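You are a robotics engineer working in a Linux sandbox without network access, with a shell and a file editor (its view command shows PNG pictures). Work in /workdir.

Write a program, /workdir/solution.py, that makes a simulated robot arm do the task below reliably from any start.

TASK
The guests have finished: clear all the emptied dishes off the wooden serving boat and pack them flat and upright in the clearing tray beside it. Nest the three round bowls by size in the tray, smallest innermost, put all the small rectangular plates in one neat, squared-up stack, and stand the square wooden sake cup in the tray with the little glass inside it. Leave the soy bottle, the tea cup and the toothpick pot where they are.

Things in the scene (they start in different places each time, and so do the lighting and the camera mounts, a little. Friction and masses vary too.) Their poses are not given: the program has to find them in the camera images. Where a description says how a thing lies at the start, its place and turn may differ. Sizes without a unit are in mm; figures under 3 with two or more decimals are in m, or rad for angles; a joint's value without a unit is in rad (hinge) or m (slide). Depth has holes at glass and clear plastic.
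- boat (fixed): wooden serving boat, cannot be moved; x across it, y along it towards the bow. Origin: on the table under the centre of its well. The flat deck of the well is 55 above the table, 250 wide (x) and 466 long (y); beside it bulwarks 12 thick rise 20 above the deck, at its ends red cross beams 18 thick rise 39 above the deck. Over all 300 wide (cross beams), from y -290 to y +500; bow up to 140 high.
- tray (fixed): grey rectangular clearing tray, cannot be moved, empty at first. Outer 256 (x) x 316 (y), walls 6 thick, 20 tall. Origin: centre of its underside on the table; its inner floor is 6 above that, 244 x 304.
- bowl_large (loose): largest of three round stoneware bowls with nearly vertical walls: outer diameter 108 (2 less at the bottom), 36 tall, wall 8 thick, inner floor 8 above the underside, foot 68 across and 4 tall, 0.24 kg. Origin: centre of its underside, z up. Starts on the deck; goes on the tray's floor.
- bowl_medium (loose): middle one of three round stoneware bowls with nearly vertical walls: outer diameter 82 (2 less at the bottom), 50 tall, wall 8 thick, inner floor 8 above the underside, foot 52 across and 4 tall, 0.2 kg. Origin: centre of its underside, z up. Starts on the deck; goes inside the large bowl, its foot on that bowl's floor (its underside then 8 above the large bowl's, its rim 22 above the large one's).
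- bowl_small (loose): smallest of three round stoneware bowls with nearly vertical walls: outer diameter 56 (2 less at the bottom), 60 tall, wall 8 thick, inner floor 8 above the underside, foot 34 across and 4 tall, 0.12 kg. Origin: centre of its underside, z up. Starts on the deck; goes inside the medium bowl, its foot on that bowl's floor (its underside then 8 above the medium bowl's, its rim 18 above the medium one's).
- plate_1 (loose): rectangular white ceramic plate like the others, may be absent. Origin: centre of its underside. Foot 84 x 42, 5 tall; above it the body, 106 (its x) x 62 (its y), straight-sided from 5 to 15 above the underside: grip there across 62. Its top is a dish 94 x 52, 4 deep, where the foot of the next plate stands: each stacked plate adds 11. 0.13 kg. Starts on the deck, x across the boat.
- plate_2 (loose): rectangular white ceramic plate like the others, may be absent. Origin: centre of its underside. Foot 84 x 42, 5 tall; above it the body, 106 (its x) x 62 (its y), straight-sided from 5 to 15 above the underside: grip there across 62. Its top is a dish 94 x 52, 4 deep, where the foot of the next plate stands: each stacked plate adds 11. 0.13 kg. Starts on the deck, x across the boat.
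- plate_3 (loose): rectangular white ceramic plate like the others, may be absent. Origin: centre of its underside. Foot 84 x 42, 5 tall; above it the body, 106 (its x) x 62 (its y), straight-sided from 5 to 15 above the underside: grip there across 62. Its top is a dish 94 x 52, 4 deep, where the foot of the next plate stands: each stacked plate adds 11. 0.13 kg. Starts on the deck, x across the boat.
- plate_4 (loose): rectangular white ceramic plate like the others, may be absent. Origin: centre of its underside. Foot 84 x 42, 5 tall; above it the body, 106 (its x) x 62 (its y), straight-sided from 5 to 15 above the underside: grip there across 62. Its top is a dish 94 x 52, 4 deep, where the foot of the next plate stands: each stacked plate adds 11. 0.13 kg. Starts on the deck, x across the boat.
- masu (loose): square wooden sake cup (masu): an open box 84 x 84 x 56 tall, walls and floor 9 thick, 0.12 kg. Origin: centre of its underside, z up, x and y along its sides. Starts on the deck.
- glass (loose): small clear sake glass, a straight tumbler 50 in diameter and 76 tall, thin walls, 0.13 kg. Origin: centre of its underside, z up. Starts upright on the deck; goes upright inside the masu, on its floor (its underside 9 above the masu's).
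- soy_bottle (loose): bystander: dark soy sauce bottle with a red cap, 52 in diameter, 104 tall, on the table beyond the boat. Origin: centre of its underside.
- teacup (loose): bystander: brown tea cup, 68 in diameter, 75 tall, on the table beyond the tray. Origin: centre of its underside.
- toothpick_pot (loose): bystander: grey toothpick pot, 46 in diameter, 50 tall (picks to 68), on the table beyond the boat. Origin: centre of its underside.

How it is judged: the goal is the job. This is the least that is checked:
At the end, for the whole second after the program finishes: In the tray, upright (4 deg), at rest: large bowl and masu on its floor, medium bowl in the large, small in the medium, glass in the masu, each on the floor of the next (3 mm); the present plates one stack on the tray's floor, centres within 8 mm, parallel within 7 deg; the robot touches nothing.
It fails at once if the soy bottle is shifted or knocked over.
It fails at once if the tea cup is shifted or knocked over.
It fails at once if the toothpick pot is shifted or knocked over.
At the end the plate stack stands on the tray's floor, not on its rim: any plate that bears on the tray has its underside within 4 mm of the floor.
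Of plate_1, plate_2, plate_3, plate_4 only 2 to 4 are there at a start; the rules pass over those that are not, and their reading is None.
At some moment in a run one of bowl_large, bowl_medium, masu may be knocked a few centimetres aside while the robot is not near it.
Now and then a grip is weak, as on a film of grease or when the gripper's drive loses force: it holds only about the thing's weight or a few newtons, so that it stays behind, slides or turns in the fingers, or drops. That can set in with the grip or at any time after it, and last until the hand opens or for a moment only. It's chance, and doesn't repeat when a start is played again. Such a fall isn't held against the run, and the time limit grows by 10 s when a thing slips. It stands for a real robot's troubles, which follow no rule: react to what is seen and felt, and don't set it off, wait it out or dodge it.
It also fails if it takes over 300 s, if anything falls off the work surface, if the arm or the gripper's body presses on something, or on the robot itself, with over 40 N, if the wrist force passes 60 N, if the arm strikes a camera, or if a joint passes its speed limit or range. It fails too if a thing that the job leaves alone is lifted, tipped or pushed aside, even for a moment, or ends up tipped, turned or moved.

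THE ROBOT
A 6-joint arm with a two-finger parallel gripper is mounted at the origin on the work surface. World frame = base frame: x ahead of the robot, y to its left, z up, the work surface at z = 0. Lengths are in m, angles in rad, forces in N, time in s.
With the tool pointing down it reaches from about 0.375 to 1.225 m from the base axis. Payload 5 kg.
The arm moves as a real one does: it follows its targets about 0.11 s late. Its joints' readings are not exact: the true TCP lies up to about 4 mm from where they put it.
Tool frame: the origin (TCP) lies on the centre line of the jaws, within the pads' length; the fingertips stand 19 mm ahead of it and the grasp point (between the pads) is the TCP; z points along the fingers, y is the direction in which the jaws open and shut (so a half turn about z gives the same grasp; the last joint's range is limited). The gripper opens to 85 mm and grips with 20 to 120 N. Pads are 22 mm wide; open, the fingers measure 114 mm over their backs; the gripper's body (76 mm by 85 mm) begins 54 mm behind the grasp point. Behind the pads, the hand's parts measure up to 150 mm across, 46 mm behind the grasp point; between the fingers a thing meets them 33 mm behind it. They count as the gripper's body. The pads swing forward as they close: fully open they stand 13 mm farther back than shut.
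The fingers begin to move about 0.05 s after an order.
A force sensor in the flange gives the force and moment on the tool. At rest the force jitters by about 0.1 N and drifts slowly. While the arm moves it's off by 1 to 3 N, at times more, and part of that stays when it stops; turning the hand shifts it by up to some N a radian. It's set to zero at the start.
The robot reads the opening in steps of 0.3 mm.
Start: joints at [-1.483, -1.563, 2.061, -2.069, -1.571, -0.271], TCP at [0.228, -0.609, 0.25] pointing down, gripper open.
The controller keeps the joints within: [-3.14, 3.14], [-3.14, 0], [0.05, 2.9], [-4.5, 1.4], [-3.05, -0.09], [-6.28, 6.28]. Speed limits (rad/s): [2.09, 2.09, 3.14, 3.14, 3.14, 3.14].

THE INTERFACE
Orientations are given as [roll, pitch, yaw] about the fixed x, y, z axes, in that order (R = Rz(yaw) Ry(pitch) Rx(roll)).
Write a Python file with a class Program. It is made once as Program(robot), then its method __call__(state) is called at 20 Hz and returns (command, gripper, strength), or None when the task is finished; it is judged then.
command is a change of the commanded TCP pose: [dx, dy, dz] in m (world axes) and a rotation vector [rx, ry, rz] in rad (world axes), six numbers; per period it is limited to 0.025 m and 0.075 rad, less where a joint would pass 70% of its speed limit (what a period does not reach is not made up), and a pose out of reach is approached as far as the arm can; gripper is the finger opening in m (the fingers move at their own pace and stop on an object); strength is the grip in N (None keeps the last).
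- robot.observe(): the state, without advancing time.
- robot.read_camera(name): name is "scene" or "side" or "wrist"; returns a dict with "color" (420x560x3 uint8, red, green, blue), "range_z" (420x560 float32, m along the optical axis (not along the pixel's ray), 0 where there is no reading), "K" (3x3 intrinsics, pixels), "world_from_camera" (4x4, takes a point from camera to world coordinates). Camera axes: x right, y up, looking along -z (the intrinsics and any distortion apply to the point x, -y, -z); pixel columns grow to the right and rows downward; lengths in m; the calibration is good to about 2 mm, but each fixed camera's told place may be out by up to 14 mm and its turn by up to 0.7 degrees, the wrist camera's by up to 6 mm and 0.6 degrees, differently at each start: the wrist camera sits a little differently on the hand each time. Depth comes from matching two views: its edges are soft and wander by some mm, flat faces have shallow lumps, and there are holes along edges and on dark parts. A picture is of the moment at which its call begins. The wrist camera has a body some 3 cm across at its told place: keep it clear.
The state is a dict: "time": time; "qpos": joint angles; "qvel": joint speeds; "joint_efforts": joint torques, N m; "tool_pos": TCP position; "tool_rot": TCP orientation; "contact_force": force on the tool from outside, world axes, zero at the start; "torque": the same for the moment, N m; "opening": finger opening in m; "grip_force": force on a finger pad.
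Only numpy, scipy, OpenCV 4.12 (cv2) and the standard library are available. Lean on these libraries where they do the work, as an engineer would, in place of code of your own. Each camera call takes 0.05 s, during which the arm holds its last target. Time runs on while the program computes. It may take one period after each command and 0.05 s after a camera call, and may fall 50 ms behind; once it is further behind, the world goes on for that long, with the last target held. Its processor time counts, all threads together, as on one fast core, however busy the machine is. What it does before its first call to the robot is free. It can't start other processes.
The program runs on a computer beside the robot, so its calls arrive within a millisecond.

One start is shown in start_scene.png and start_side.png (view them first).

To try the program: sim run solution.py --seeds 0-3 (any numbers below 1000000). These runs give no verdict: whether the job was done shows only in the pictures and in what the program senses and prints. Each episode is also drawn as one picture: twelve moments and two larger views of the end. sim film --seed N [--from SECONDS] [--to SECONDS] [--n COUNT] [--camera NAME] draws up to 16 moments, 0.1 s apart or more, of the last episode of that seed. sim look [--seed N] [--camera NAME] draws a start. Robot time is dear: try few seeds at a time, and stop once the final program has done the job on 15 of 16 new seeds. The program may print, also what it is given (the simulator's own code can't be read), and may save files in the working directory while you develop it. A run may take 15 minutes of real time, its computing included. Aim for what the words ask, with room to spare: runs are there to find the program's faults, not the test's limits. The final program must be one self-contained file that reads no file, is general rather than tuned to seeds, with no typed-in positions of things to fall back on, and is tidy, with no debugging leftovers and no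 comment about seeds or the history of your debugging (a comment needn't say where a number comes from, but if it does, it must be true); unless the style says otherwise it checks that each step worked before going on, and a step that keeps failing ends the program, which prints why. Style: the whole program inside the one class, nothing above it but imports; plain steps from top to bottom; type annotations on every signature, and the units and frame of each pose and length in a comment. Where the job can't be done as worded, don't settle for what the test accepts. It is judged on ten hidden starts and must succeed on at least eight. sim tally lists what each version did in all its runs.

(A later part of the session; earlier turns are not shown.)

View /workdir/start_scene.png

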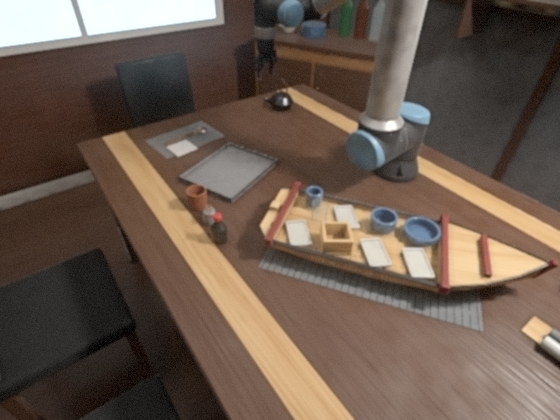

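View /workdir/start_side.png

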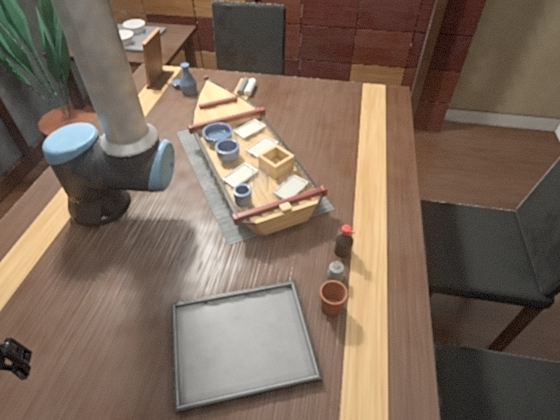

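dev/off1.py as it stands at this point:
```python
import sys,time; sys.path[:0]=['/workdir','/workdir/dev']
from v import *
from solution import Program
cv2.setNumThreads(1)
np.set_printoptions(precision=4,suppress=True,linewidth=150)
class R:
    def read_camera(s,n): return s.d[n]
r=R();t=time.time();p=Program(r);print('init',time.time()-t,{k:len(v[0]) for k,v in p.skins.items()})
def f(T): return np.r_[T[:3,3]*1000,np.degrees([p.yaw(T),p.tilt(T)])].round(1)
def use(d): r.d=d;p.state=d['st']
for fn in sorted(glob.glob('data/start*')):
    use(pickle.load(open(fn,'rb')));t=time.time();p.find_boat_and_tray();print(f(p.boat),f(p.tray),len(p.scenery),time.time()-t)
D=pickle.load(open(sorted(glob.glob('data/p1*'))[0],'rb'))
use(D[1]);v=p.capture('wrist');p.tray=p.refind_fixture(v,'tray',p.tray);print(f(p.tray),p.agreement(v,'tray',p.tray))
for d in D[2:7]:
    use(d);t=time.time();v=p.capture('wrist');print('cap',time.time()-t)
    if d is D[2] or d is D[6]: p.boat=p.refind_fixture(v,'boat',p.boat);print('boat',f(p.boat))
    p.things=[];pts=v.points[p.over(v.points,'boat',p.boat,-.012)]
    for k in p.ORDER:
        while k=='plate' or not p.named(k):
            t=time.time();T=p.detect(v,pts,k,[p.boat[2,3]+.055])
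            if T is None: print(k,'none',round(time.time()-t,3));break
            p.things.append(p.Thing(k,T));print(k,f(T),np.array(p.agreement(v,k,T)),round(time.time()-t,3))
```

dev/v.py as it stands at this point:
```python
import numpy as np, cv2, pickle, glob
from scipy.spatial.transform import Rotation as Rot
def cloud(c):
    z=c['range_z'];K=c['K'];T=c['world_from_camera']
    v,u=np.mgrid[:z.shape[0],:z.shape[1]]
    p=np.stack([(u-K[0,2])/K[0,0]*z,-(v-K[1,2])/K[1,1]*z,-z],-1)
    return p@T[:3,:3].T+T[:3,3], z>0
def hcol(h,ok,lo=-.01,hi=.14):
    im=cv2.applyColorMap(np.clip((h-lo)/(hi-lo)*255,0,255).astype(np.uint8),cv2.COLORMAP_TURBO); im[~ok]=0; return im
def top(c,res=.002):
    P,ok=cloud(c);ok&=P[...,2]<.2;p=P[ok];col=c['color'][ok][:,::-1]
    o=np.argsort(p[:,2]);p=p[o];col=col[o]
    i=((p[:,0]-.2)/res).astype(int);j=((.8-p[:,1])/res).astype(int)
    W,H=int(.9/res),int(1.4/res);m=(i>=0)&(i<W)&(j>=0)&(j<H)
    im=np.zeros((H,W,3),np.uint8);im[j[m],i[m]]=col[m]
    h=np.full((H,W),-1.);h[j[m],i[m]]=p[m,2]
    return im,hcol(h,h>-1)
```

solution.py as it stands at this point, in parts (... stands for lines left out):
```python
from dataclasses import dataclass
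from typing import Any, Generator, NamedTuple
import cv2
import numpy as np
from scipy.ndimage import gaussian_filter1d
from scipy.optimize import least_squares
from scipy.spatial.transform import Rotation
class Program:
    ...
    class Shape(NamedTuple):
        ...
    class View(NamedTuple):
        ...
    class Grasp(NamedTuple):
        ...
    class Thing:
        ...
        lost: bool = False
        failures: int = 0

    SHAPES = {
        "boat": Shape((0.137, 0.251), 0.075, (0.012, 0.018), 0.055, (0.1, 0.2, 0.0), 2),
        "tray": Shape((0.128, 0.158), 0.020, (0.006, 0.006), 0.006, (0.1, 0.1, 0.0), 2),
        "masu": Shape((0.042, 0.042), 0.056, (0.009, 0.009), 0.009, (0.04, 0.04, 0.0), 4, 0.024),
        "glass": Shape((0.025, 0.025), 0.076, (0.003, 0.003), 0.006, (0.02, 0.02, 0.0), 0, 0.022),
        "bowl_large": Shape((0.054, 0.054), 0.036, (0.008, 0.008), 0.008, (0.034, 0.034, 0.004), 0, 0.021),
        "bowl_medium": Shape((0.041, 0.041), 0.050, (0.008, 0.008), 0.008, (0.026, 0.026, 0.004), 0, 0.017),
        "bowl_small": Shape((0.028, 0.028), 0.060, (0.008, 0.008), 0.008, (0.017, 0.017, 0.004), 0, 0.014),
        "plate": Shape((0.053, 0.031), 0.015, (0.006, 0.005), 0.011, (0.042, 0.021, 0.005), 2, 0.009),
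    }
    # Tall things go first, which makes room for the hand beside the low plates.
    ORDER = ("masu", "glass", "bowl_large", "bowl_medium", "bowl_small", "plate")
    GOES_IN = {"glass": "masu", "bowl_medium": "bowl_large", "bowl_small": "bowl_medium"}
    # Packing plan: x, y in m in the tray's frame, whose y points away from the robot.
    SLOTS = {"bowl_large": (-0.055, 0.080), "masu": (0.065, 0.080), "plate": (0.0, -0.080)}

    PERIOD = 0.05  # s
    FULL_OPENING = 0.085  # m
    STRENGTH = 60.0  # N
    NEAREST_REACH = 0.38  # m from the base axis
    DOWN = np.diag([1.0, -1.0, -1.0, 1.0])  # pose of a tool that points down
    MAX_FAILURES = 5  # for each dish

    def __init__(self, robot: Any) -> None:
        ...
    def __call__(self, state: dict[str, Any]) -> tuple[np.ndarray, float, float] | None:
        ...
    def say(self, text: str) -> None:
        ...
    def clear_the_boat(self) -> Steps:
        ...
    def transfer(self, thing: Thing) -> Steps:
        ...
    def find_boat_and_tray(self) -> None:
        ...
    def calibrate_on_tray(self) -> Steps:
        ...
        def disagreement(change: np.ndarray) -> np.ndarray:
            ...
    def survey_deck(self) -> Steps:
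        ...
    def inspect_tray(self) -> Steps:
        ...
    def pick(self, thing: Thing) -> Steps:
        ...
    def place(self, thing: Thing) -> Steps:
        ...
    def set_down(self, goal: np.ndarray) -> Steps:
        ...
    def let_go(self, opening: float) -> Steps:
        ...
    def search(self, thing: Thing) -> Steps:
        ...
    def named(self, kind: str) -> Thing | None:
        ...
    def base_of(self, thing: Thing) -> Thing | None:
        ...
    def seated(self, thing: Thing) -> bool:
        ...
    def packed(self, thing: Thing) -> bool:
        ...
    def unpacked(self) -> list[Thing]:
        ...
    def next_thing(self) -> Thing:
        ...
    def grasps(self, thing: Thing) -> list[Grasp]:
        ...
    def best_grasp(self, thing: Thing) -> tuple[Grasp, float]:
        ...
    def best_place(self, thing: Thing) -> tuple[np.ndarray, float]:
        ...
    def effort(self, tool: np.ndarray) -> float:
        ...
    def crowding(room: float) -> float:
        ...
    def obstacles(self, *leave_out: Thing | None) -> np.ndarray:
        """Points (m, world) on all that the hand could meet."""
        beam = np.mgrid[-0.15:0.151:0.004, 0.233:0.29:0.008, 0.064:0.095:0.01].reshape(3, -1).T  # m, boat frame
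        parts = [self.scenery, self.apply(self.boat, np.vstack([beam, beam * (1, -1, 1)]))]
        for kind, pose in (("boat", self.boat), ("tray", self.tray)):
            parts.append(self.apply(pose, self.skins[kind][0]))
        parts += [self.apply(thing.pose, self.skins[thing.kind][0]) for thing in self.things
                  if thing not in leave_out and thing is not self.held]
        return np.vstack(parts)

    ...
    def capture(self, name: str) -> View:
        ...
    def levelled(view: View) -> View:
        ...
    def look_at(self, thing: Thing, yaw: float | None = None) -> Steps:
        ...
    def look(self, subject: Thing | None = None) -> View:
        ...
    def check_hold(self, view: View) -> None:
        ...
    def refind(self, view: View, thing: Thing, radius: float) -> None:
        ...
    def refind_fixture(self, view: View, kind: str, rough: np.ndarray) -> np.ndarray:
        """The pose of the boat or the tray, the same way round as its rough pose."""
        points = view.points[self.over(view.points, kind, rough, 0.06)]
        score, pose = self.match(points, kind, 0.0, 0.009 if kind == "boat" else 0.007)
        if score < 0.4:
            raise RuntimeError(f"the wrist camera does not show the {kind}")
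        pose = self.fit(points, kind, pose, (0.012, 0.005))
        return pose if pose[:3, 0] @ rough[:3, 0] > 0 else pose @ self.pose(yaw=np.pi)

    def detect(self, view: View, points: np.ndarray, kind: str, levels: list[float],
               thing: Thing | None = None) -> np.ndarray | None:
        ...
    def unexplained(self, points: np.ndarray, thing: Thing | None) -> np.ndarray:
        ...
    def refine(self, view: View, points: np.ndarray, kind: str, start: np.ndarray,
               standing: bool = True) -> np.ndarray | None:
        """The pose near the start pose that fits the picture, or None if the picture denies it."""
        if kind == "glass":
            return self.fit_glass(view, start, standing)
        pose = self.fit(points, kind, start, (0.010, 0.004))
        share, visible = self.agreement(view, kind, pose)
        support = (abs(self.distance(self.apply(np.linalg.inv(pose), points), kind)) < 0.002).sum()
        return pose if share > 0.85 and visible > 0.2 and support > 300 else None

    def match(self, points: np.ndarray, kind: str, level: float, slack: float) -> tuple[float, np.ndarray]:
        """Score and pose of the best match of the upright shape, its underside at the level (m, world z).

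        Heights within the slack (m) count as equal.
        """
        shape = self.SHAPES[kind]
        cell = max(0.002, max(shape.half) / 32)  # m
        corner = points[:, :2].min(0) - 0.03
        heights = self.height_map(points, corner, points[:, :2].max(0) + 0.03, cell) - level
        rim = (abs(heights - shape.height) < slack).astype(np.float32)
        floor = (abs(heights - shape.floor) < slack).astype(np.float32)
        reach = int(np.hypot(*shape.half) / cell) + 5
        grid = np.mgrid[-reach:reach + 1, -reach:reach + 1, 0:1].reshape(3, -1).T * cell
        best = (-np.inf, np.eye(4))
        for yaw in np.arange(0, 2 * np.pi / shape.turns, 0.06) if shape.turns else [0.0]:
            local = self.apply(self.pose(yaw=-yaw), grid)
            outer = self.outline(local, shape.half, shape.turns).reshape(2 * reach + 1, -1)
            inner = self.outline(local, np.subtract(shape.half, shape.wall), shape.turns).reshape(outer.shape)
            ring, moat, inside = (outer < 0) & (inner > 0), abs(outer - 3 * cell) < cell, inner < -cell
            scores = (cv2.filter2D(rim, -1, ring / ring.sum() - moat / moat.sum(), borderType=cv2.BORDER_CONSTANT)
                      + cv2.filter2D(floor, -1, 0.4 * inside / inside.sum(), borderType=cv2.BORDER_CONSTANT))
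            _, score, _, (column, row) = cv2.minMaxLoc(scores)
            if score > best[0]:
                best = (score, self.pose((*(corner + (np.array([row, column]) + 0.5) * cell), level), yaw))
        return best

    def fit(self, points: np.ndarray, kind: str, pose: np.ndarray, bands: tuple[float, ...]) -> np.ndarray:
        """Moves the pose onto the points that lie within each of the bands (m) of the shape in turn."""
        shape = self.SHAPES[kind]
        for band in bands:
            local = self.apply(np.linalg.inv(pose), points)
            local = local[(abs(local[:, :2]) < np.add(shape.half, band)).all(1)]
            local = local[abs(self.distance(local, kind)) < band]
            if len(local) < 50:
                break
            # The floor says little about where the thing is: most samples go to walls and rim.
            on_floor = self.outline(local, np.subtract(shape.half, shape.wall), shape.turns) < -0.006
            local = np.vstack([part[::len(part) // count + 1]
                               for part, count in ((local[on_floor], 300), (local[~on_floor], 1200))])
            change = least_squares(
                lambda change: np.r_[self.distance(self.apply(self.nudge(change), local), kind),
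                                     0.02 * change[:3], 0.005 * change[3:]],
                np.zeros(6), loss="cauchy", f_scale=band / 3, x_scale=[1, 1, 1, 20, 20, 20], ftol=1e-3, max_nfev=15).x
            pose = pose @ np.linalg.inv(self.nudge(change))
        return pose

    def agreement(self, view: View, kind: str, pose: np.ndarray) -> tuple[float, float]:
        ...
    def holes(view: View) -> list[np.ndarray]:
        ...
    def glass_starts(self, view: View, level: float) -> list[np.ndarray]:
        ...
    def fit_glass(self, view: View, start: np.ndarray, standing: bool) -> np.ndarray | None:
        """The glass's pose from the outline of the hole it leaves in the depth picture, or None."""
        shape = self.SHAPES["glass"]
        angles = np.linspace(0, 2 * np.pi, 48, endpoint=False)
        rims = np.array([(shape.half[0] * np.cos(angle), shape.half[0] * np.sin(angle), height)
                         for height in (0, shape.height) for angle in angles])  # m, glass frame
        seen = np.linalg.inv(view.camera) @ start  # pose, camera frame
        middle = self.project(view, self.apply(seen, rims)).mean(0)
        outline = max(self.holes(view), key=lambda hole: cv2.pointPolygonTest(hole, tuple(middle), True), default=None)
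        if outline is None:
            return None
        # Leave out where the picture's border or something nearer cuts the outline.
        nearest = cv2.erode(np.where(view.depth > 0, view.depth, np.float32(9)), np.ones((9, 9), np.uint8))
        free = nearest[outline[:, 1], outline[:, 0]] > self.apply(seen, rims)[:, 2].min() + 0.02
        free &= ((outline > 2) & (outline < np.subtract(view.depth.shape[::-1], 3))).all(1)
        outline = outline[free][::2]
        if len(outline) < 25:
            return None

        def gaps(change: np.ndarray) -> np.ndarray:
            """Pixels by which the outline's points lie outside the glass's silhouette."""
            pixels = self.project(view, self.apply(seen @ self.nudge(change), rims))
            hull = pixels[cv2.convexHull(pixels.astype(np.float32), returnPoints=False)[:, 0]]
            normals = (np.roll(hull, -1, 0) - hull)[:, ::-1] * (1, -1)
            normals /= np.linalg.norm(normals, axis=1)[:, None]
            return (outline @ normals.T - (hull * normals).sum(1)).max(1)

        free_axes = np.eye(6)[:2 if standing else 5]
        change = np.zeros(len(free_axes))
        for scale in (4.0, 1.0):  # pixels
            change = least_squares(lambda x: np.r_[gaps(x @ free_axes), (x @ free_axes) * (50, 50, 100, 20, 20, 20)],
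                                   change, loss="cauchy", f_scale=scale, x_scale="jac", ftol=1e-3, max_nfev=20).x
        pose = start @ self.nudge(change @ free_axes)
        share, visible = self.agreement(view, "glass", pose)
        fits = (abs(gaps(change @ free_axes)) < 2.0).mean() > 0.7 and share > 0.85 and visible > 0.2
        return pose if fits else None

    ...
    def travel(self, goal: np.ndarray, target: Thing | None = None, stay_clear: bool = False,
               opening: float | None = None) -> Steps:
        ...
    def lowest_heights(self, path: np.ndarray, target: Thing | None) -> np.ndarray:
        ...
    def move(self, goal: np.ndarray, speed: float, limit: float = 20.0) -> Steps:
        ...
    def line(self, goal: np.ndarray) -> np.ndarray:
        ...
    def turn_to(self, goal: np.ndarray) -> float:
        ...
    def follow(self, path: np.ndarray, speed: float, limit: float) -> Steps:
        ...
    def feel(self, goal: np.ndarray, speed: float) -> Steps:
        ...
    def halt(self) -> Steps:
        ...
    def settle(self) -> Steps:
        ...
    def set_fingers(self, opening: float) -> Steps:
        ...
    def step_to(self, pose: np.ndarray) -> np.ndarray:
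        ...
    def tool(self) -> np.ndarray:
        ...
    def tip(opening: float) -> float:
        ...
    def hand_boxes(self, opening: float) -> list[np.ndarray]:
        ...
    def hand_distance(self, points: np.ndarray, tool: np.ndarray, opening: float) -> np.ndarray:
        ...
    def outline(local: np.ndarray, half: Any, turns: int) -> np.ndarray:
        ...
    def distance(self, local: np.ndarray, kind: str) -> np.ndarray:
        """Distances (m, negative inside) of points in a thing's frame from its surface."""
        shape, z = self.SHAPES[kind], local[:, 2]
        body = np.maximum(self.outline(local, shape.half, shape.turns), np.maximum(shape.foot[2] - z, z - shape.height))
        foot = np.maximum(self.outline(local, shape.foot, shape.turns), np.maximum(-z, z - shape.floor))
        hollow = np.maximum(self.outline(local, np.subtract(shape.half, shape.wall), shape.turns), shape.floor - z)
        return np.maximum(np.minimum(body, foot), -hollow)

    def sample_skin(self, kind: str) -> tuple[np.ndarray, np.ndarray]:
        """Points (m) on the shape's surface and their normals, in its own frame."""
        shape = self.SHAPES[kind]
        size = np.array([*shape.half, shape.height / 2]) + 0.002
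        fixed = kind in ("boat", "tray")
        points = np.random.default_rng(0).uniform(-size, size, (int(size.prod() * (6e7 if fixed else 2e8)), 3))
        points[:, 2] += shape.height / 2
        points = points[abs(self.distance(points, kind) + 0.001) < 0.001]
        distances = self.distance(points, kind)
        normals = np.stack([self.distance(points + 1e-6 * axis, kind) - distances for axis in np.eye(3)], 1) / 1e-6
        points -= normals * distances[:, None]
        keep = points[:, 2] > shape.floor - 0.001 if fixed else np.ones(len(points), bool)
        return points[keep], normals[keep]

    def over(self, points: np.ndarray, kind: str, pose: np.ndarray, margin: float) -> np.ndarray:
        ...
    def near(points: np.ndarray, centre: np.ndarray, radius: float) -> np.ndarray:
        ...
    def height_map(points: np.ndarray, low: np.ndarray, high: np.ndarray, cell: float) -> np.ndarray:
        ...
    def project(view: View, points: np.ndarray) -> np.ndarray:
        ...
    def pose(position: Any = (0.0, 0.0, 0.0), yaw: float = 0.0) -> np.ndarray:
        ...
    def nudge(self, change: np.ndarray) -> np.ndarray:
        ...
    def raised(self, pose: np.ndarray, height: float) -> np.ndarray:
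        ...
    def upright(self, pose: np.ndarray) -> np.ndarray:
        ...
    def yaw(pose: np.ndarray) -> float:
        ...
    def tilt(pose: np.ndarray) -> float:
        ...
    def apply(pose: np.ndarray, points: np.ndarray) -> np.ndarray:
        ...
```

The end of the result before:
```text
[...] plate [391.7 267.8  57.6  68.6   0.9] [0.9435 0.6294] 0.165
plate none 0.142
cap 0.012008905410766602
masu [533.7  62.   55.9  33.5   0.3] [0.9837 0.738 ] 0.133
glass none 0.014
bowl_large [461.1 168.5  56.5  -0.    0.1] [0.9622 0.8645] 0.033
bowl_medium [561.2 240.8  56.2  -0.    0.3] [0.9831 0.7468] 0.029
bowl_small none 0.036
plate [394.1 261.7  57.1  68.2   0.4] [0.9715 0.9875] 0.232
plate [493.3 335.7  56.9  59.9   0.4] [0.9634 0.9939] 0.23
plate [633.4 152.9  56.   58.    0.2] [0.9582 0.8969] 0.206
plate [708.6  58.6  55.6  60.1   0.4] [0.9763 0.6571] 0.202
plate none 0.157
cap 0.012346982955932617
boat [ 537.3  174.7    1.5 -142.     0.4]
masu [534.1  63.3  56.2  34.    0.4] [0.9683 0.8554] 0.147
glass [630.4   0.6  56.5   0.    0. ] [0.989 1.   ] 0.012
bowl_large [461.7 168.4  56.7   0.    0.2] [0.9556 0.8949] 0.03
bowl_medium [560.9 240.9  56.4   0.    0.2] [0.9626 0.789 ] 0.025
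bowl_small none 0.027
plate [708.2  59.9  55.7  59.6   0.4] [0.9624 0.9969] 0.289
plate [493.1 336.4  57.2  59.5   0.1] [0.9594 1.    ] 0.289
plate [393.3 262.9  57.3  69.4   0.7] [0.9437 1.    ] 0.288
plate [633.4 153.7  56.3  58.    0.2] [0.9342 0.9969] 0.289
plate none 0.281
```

```bash
cd /workdir; python3 - <<'E'
s=open('solution.py').read()
def rep(a,b):
    global s
    assert s.count(a)==1,(s.count(a),a); s=s.replace(a,b)
rep('''        return np.maximum(np.minimum(body, foot), -hollow)
''','''        distances = np.maximum(np.minimum(body, foot), -hollow)
        if kind == "boat":
            beams = np.maximum(np.maximum(abs(local[:, 0]) - 0.15, abs(abs(local[:, 1]) - 0.242) - 0.009),
                               np.maximum(shape.floor - z, z - self.BEAM_HEIGHT))
            distances = np.minimum(distances, beams)
        return distances
''')
rep('''    PERIOD = 0.05''','''    BEAM_HEIGHT = 0.094  # m, top of the boat's cross beams in its frame

    PERIOD = 0.05''')
rep('''        size = np.array([*shape.half, shape.height / 2]) + 0.002
''','''        size = np.array([*shape.half, shape.height / 2]) + 0.02
''')
rep("(6e7 if fixed else 2e8)","(1.2e8 if fixed else 2e8)")
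rep('''        beam = np.mgrid[-0.15:0.151:0.004, 0.233:0.29:0.008, 0.064:0.095:0.01].reshape(3, -1).T  # m, boat frame
        parts = [self.scenery, self.apply(self.boat, np.vstack([beam, beam * (1, -1, 1)]))]
''','''        ends = np.mgrid[-0.14:0.141:0.01, 0.255:0.30:0.01, 0:1].reshape(3, -1).T + (0, 0, self.BEAM_HEIGHT)  # m, boat frame
        parts = [self.scenery, self.apply(self.boat, np.vstack([ends, ends * (1, -1, 1)]))]
''')
rep('''        floor = (abs(heights - shape.floor) < slack).astype(np.float32)
''','''        if kind == "boat":
            rim[abs(heights - self.BEAM_HEIGHT) < slack] = 1
        floor = (abs(heights - shape.floor) < slack).astype(np.float32)
''')
rep('''        points = view.points[self.over(view.points, kind, rough, 0.06)]
        score, pose = self.match(points, kind, 0.0, 0.009 if kind == "boat" else 0.007)
''','''        points = view.points[self.over(view.points, kind, rough, 0.06)]
        floor = np.percentile(points[self.over(points, kind, rough, -0.04), 2], 20)  # m, world z
        score, pose = self.match(points, kind, floor - self.SHAPES[kind].floor, 0.006)
''')
rep('''            local = local[(abs(local[:, :2]) < np.add(shape.half, band)).all(1)]
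            local = local[abs(self.distance(local, kind)) < band]
''','''            local = local[(abs(local[:, :2]) < np.add(shape.half, band)).all(1)]
            local = local[abs(self.distance(local, kind)) < band]
            if kind in ("boat", "tray"):
                # Outside them only the rim counts: the table lies close by.
                inner = self.outline(local, np.subtract(shape.half, shape.wall), shape.turns) < -band
                local = local[inner | (local[:, 2] > shape.floor + band / 2)]
''')
open('solution.py','w').write(s)
E
OMP_NUM_THREADS=1 OPENBLAS_NUM_THREADS=1 python3 dev/off1.py | grep -v plate
```

```text
[ 483.8  226.6    0.  -135.3    0. ] [ 495.8 -394.7    0.   -63.1    0. ] 937 0.9911491870880127
[ 554.4  153.6    0.  -142.2    0. ] [ 402.1 -242.2    0.   -66.6    0. ] 945 0.9868555068969727
[ 402.1 -231.3    2.6  -66.1    0.5] (np.float64(0.9995425434583715), np.float64(0.8915171288743883))
cap 0.012484550476074219
boat [ 539.   162.7    1.2 -142.     0.6]
masu [523.4  65.4  56.   32.8   0.8] [0.9829 0.6464] 0.158
glass [621.9   4.4  56.2   0.    0. ] [1. 1.] 0.011
bowl_large [451.2 173.1  57.1   0.    0.7] [0.9709 0.8533] 0.025
bowl_medium [553.8 243.8  56.5   0.    0.5] [0.9563 0.8513] 0.024
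bowl_small none 0.026
cap 0.010668277740478516
masu [524.6  64.8  55.8  33.5   0.7] [1.     0.3354] 0.137
glass [623.6  -0.1  56.2   0.    0. ] [1.     0.6988] 0.013
bowl_large [451.9 172.7  56.9   0.    0.8] [0.9797 0.7817] 0.033
bowl_medium [554.2 245.2  56.2   0.    0.4] [0.9749 0.8885] 0.03
bowl_small none 0.038
cap 0.01208639144897461
masu [530.7  67.7  55.5  33.4   0.6] [1.     0.7707] 0.126
glass none 0.005
bowl_large [458.  174.9  56.5   0.    0.7] [0.9781 0.7636] 0.028
bowl_medium [559.1 246.7  56.4   0.    0.3] [0.9561 0.7621] 0.028
bowl_small none 0.031
cap 0.01456761360168457
masu [533.7  62.   55.9  33.5   0.4] [0.9927 0.7569] 0.15
glass none 0.016
bowl_large [461.1 168.5  56.5   0.    0.1] [0.9799 0.8986] 0.038
bowl_medium [561.2 240.8  56.2  -0.    0.3] [0.9811 0.7881] 0.031
bowl_small none 0.042
cap 0.01770782470703125
boat [ 548.7  159.8    1.2 -142.     0.2]
masu [531.9  61.9  56.2  33.9   0.4] [0.9875 0.8812] 0.164
glass [630.5   0.4  56.2   0.    0. ] [0.9659 1.    ] 0.012
bowl_large [461.7 168.4  56.7   0.    0.2] [0.9582 0.9187] 0.034
bowl_medium [560.9 241.   56.3   0.    0.3] [0.9321 0.8216] 0.025
bowl_small [579.8 -29.2  55.6   0.    0.8] [0.8909 0.4583] 0.028
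```

```bash
cd /workdir; cat > dev/off2.py <<'E'
exec(open('dev/off1.py').read().split("for fn in")[0])
D=pickle.load(open(sorted(glob.glob('data/p1*'))[0],'rb'))
ims=[]
for i in (2,3,6):
    use(D[i]);v=p.capture('wrist');im=cv2.resize(D[i]['wrist']['color'][...,::-1],None,fx=4,fy=4)
    pts=p.near(v.points,np.array([.575,-.028]),.05)
    if len(pts):
        sc,T=p.match(pts,'bowl_small',.056,.004);T2=p.fit(pts,'bowl_small',T,(.01,.004));print(sc,f(T),f(T2),p.agreement(v,'bowl_small',T2))
    for T in p.glass_starts(v,.056):
        G=p.fit_glass(v,T,True)
        if G is None: continue
        print(f(G),f(p.fit_glass(v,G,False)))
        a=np.linspace(0,6.28,80)
        for h in(0,.076):
            q=p.project(v,p.apply(np.linalg.inv(v.camera)@G,np.c_[.025*np.cos(a),.025*np.sin(a),a*0+h]))
            cv2.polylines(im,[((q+.5)*4).astype(np.int32)],True,(0,255,0),1)
        for o in p.holes(v): cv2.polylines(im,[((o+.5)*4).astype(np.int32)],True,(0,0,255),1)
        c=((q.mean(0))*4).astype(int);im=cv2.copyMakeBorder(im,300,300,300,300,0);ims.append(im[c[1]:c[1]+600,c[0]:c[0]+600])
cv2.imwrite('pics/a.png',np.hstack(ims))
E
python3 dev/off2.py
```

View /workdir/pics/a.png

```text
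init 0.04111051559448242 {'boat': 6685, 'tray': 3351, 'masu': 2178, 'glass': 974, 'bowl_large': 1790, 'bowl_medium': 1517, 'bowl_small': 1103, 'plate': 927}
0.6061643958091736 [570.8 -24.4  56.    0.    0. ] [570.6 -27.4  53.8   0.    0.8] (np.float64(0.92), np.float64(0.5))
[621.9   4.2  56.    0.    0. ] [621.9  -5.9  46.9  -0.    2.5]
0.11280189454555511 [569.8 -18.8  56.    0.    0. ] [573.1 -21.3  52.4  -0.1   2.9] (np.float64(0.13636363636363635), np.float64(0.3247232472324723))
[623.6  -0.3  56.    0.    0. ] [623.4  -8.9  47.1  -0.    3.8]
0.8904467225074768 [578.9 -28.6  56.    0.    0. ] [579.6 -29.8  55.2   0.    0.5] (np.float64(0.8928571428571429), np.float64(0.4666666666666667))
[630.6   0.3  56.    0.    0. ] [636.3  -5.5  46.3   0.    1.5]
```

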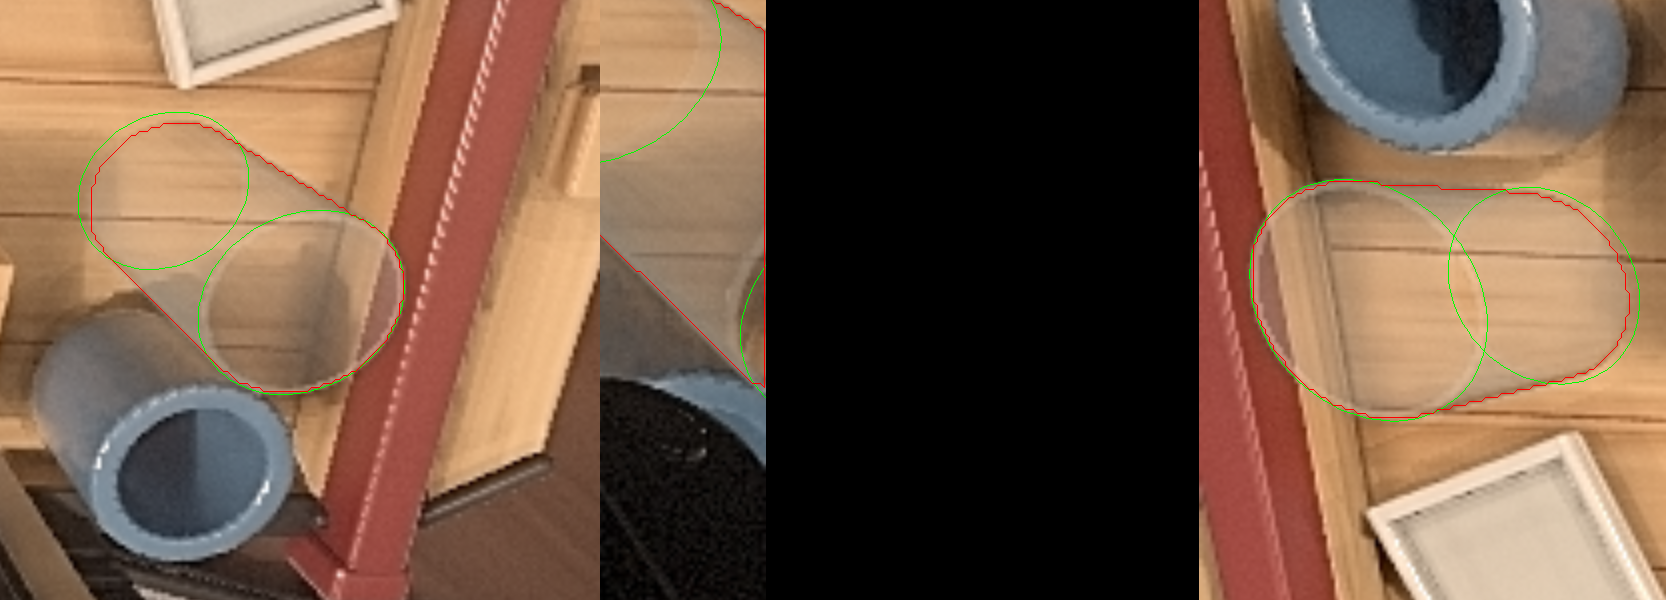

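```bash
cd /workdir; python3 - <<'E'
s=open('solution.py').read()
def rep(a,b):
    global s
    assert s.count(a)==1,(s.count(a),a); s=s.replace(a,b)
rep('''        rims = np.array([(shape.half[0] * np.cos(angle), shape.half[0] * np.sin(angle), height)
                         for height in (0, shape.height) for angle in angles])  # m, glass frame
''','''        rims = np.array([(radius * np.cos(angle), radius * np.sin(angle), height) for angle in angles for radius, height
                         in ((shape.half[0] - 0.001, shape.foot[2]), (shape.half[0], shape.height))])  # m, glass frame
''')
rep("(0.02, 0.02, 0.0), 0, 0.022","(0.018, 0.018, 0.004), 0, 0.022")
rep("(hull * normals).sum(1)).max(1)","(hull * normals).sum(1)).max(1) + 0.5")
rep("support > 300","support > 150")
open('solution.py','w').write(s)
E
cat > dev/tail.py <<'E'

import pickle as _pk, time as _tm, os as _os
_Base = Program
class Program(_Base):
    def __init__(s, robot):
        super().__init__(robot); s.log=[]; s.trace=[]; s.id=None
        rc=robot.read_camera
        class R:
            def read_camera(_,n):
                c=rc(n); s.log.append(dict(name=n,pic=c,st=s.state,he=s.hand_eye.copy(),boat=s.boat,tray=s.tray,
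                    things=[(t.kind,t.pose.copy(),t.lost) for t in s.things],held=s.things.index(s.held) if s.held else None,in_hand=s.in_hand.copy(),stack=[s.things.index(t) for t in s.stack]))
                if s.id is None: s.id='%04d'%(abs(c['world_from_camera'][0,3]*1e6)%10000); print('ID',s.id)
                return c
        s.robot=R()
    def f(s,T): return ' '.join('%.1f'%x for x in np.r_[T[:3,3]*1000,np.degrees([s.yaw(T),s.tilt(T)])])
    def __call__(s, st):
        s.trace.append(np.r_[st['time'],st['tool_pos'],st['contact_force'],st['torque'],st['opening'],st['grip_force'],s.held is not None,st['qpos']])
        try: out=super().__call__(st)
        except Exception:
            import traceback; print(traceback.format_exc()); out=None
        if out is not None and (np.linalg.norm(out[0][:3])>.025 or np.linalg.norm(out[0][3:])>.075): s.say('OVER LIMIT %s'%out[0])
        if out is None:
            for t in s.things: print(t.kind,s.f(np.linalg.inv(s.tray)@t.pose))
            _pk.dump(dict(log=s.log,trace=np.array(s.trace),scenery=s.scenery),open('/workdir/data/run_%s.pkl'%s.id,'wb'))
        return out
    def survey_deck(s):
        s.say('hand_eye %s tray %s'%(np.r_[s.hand_eye[:3,3]*1000,np.degrees(Rotation.from_matrix(s.hand_eye[:3,:3]).as_rotvec())].round(2),s.f(s.tray)))
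        yield from super().survey_deck()
    def check_hold(s,v):
        a=s.in_hand; t=s.held; super().check_hold(v)
        d=s.in_hand[:3,3]-a[:3,3]; tl=np.degrees(np.arccos(min(1,-s.in_hand[2,2])))
        if VERB or not s.held or np.linalg.norm(d)>.002: s.say('   hold[%d] %s d=%s tilt %.1f w %.1f F %.0f %s'%(len(s.log)-1,t.kind,(d*1000).round(1),tl,s.state['opening']*1000,s.state['grip_force'],'' if s.held else 'GONE'))
    def look(s,subject=None):
        old=[(t.pose.copy(),t.lost) for t in s.things]; h=s.held; v=super().look(subject)
        for t,(p,l) in zip(s.things,old):
            d=np.linalg.norm(t.pose[:3,3]-p[:3,3])
            if t is not h and (l!=t.lost or d>.004 or (VERB and t is subject)): s.say('   look[%d] %s%s moved %s lost=%s now %s'%(len(s.log)-1,t.kind,'*'*(t is subject),((t.pose[:3,3]-p[:3,3])*1000).round(1),t.lost,s.f(t.pose)))
        return v
    def feel(s,goal,speed):
        r=yield from super().feel(goal,speed)
        if VERB or not r: s.say('   feel %s at %.1f above limit'%(r,(s.state['tool_pos'][2]-goal[2,3])*1000))
        return r
    def best_grasp(s,t):
        g,r=super().best_grasp(t)
        if r<.004: s.say('   room %s %.1f'%(t.kind,r*1000))
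        return g,r
E
cat > dev/go.sh <<'E'
#!/bin/bash
cd /workdir; (cat solution.py; echo "VERB=${2:-0}"; cat dev/tail.py) > dev/dbg.py; sim run dev/dbg.py --seeds $1
E
chmod +x dev/go.sh; time dev/go.sh 1 1
```

```text
seed 1: stopped at 82.66 s: the program stopped with an error, or used up its computing time (82.66 s, 7.16 s of it while the program computed)
  peaks (forces smoothed over 0.04 s; joint_speed as a share of its limit): {'wrist_N': 42.17, 'joint_speed': 0.48}
  printed:
    Traceback (most recent call last):
      File "/workdir/dev/dbg.py", line 989, in __call__
        _pk.dump(dict(log=s.log,trace=np.array(s.trace),scenery=s.scenery),open('/workdir/data/run_%s.pkl'%s.id,'wb'))
        ~~~~~~~~^^^^^^^^^^^^^^^^^^^^^^^^^^^^^^^^^^^^^^^^^^^^^^^^^^^^^^^^^^^^^^^^^^^^^^^^^^^^^^^^^^^^^^^^^^^^^^^^^^^^^^
    OSError: [Errno 27] File too large
    ID 3420
      11.1 s     feel True at 8.0 above limit
      12.4 s  hand_eye [ 1.85  3.59  1.99 -0.14  0.08 -0.  ] tray 403.4 -235.3 -0.8 -66.2 0.4
      18.0 s     look[6] glass moved [0. 0. 0.] lost=True now 626.3 2.5 54.3 0.0 0.0
      19.7 s     look[7] bowl_medium moved [-4.3  1.2 -1. ] lost=False now 554.1 243.2 53.6 0.0 0.6
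      19.7 s  on the deck: masu, glass, bowl_large, bowl_medium, plate, plate, plate, plate, bowl_small
      21.3 s     look[8] masu* moved [1.1 0.5 0. ] lost=False now 529.3 64.4 54.1 33.4 0.6
      24.7 s     hold[9] masu d=[ 0.1 -0.   0.3] tilt 0.3 w 7.9 F 59 
      24.7 s     look[9] glass moved [ 1.2 -0.2  0. ] lost=False now 627.6 2.3 54.3 0.0 0.0
      24.7 s     look[9] bowl_medium moved [5.8 0.3 0.9] lost=False now 559.9 243.4 54.5 -0.0 0.6
      25.8 s  OVER LIMIT [-1.46857588e-03 -6.73507739e-03 -2.52425993e-02  1.17664923e-05
     -1.15775126e-04 -3.37419914e-03]
      27.3 s     hold[10] masu d=[-0.   0.1  0. ] tilt 0.4 w 7.9 F 59 
      28.3 s     hold[11] masu d=[-0.  0.  0.] tilt 0.4 w 7.9 F 59 
      30.6 s     feel True at 3.0 above limit
      32.7 s     look[12] masu* moved [0.4 0.4 0.3] lost=False now 503.5 -262.4 5.2 23.6 0.5
      32.7 s  masu: packed
      34.2 s     look[13] glass* moved [0. 0. 0.] lost=True now 627.6 2.3 54.3 0.0 0.0
      37.5 s     look[16] glass* moved [0. 0. 0.] lost=True now 627.6 2.3 54.3 0.0 0.0
      40.7 s     look[19] glass* moved [0. 0. 0.] lost=True now 627.6 2.3 54.3 0.0 0.0
      42.9 s  glass: not found
      44.0 s     look[22] glass* moved [0. 0. 0.] lost=True now 627.6 2.3 54.3 0.0 0.0
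      44.0 s     look[22] bowl_small moved [ 2.1 -3.5 -0.1] lost=False now 578.2 -28.3 54.2 -0.0 0.6
      46.2 s     look[24] bowl_medium moved [0. 0. 0.] lost=True now 559.9 243.4 54.5 -0.0 0.6
      47.4 s     look[25] glass* moved [0. 0. 0.] lost=True now 627.6 2.3 54.3 0.0 0.0
      50.6 s     look[28] glass* moved [0. 0. 0.] lost=True now 627.6 2.3 54.3 0.0 0.0
      52.8 s     look[30] bowl_small moved [0. 0. 0.] lost=True now 578.3 -28.4 54.1 -0.0 0.6
      52.8 s  glass: not found
      54.0 s     look[31] glass* moved [0. 0. 0.] lost=True now 627.6 2.3 54.3 0.0 0.0
      54.0 s     look[31] bowl_small moved [-0.3  0.3  0. ] lost=False now 578.0 -28.1 54.2 -0.0 0.6
      56.1 s     look[33] bowl_small moved [0. 0. 0.] lost=True now 578.0 -28.1 54.2 -0.0 0.6
      57.3 s     look[34] glass* moved [0. 0. 0.] lost=True now 627.6 2.3 54.3 0.0 0.0
      57.3 s     look[34] bowl_small moved [ 0.4 -0.6  0.1] lost=False now 578.4 -28.7 54.2 -0.0 0.5
      59.5 s     look[36] bowl_small moved [0. 0. 0.] lost=True now 578.4 -28.7 54.2 -0.0 0.5
      60.6 s     look[37] glass* moved [0. 0. 0.] lost=True now 627.6 2.3 54.3 0.0 0.0
      60.6 s     look[37] bowl_small moved [-0.1  0.5  0.1] lost=False now 578.3 -28.1 54.3 -0.0 0.6
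      62.8 s     look[39] bowl_small moved [0. 0. 0.] lost=True now 578.3 -28.1 54.3 -0.0 0.6
      62.8 s  glass: not found
      64.0 s     look[40] glass* moved [0. 0. 0.] lost=True now 627.6 2.3 54.3 0.0 0.0
      64.0 s     look[40] bowl_small moved [ 0.1  0.2 -0.1] lost=False now 578.4 -27.9 54.2 -0.0 0.7
      67.3 s     look[43] glass* moved [0. 0. 0.] lost=True now 627.6 2.3 54.3 0.0 0.0
      70.6 s     look[46] glass* moved [0. 0. 0.] lost=True now 627.6 2.3 54.3 0.0 0.0
      72.8 s  glass: not found
      73.9 s     look[49] glass* moved [0. 0. 0.] lost=True now 627.6 2.3 54.3 0.0 0.0
      77.2 s     look[52] glass* moved [0. 0. 0.] lost=True now 627.6 2.3 54.3 0.0 0.0
      80.5 s     look[55] glass* moved [0. 0. 0.] lost=True now 627.6 2.3 54.3 0.0 0.0
      82.6 s  glass: not found
      82.6 s  giving up: glass failed 5 times, last: not found
    masu 65.0 80.7 6.3 89.8 0.1
    glass -127.6 301.0 53.7 66.2 0.4
    bowl_large -352.3 212.3 52.8 66.2 0.5
    bowl_medium -375.5 336.2 52.0 66.2 0.2
    plate -490.9 307.5 52.3 126.8 0.7
    plate -463.3 186.8 53.3 134.4 1.5
    plate -149.6 392.7 52.2 126.5 0.6
    plate -267.0 362.0 52.3 124.3 0.6
    bowl_small -119.7 243.6 53.7 66.2 0.7
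seed 1 drawn, picture: /workdir/pics/film_5_1.png
1 run

real	0m59.387s
user	0m0.032s
sys	0m0.000s
```

```bash
cd /workdir; wc -l solution.py; ls -la data; python3 - <<'E'
s=open('dev/tail.py').read()
s=s.replace("""print('ID',s.id)
""","""print('ID',s.id); _os.makedirs('/workdir/data/'+s.id,exist_ok=True)
                e=s.log[-1]; s.log[-1]=None
                with open('/workdir/data/%s/%d.pkl'%(s.id,len(s.log)-1),'wb') as fh: _pk.dump(e,fh)
""").replace("log=s.log,trace","trace").replace("'/workdir/data/run_%s.pkl'","'/workdir/data/%s/trace.pkl'")
open('dev/tail.py','w').write(s)
E
df -h /workdir | tail -1; python3 - <<'E'
import pickle,io,sys
sys.path.insert(0,'dev')
from v import *
u=pickle._Unpickler(open('data/run_3420.pkl','rb'))
try: u.load()
except Exception as e: print(repr(e))
L=[m for m in u.memo.values() if isinstance(m,dict) and 'pic' in m]
print(len(L))
import os; os.makedirs('data/3420',exist_ok=True)
for i,e in enumerate(L): pickle.dump(e,open(f'data/3420/{i}.pkl','wb'))
E
cat > dev/show.py <<'E'
import sys; sys.path[:0]=['/workdir','/workdir/dev']
from v import *
rows=[]
for i in sys.argv[2:]:
    c=pickle.load(open(f'/workdir/data/{sys.argv[1]}/{i}.pkl','rb'))['pic'];P,ok=cloud(c)
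    im=c['color'][...,::-1].copy();cv2.putText(im,i,(5,25),0,.8,(0,255,0),2)
    rows.append(np.vstack([im,hcol(P[...,2],ok,-.01,.17)]))
while len(rows)>3 and len(rows)%3: rows.append(rows[0]*0)
cv2.imwrite('/workdir/pics/a.png',np.vstack([np.hstack(rows[i:i+3]) for i in range(0,len(rows),3)]))
E
python3 dev/show.py 3420 6 9 10 13 14 24; rm data/run_3420.pkl
```

View /workdir/pics/a.png

```text
964 solution.py
total 94504
drwxr-xr-x 2 agent agent     4096 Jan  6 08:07 .
drwxr-xr-x 5 agent agent     4096 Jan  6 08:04 ..
-rw-r--r-- 1 agent agent 19766667 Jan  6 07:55 p1_1799222103543.pkl
-rw-r--r-- 1 agent agent 67108864 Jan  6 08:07 run_3420.pkl
-rw-r--r-- 1 agent agent  4941152 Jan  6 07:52 start_1799221963608.pkl
-rw-r--r-- 1 agent agent  4941152 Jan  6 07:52 start_1799221963697.pkl
/dev/vda        252G  1.8G   80G   3% /
EOFError()
40
```

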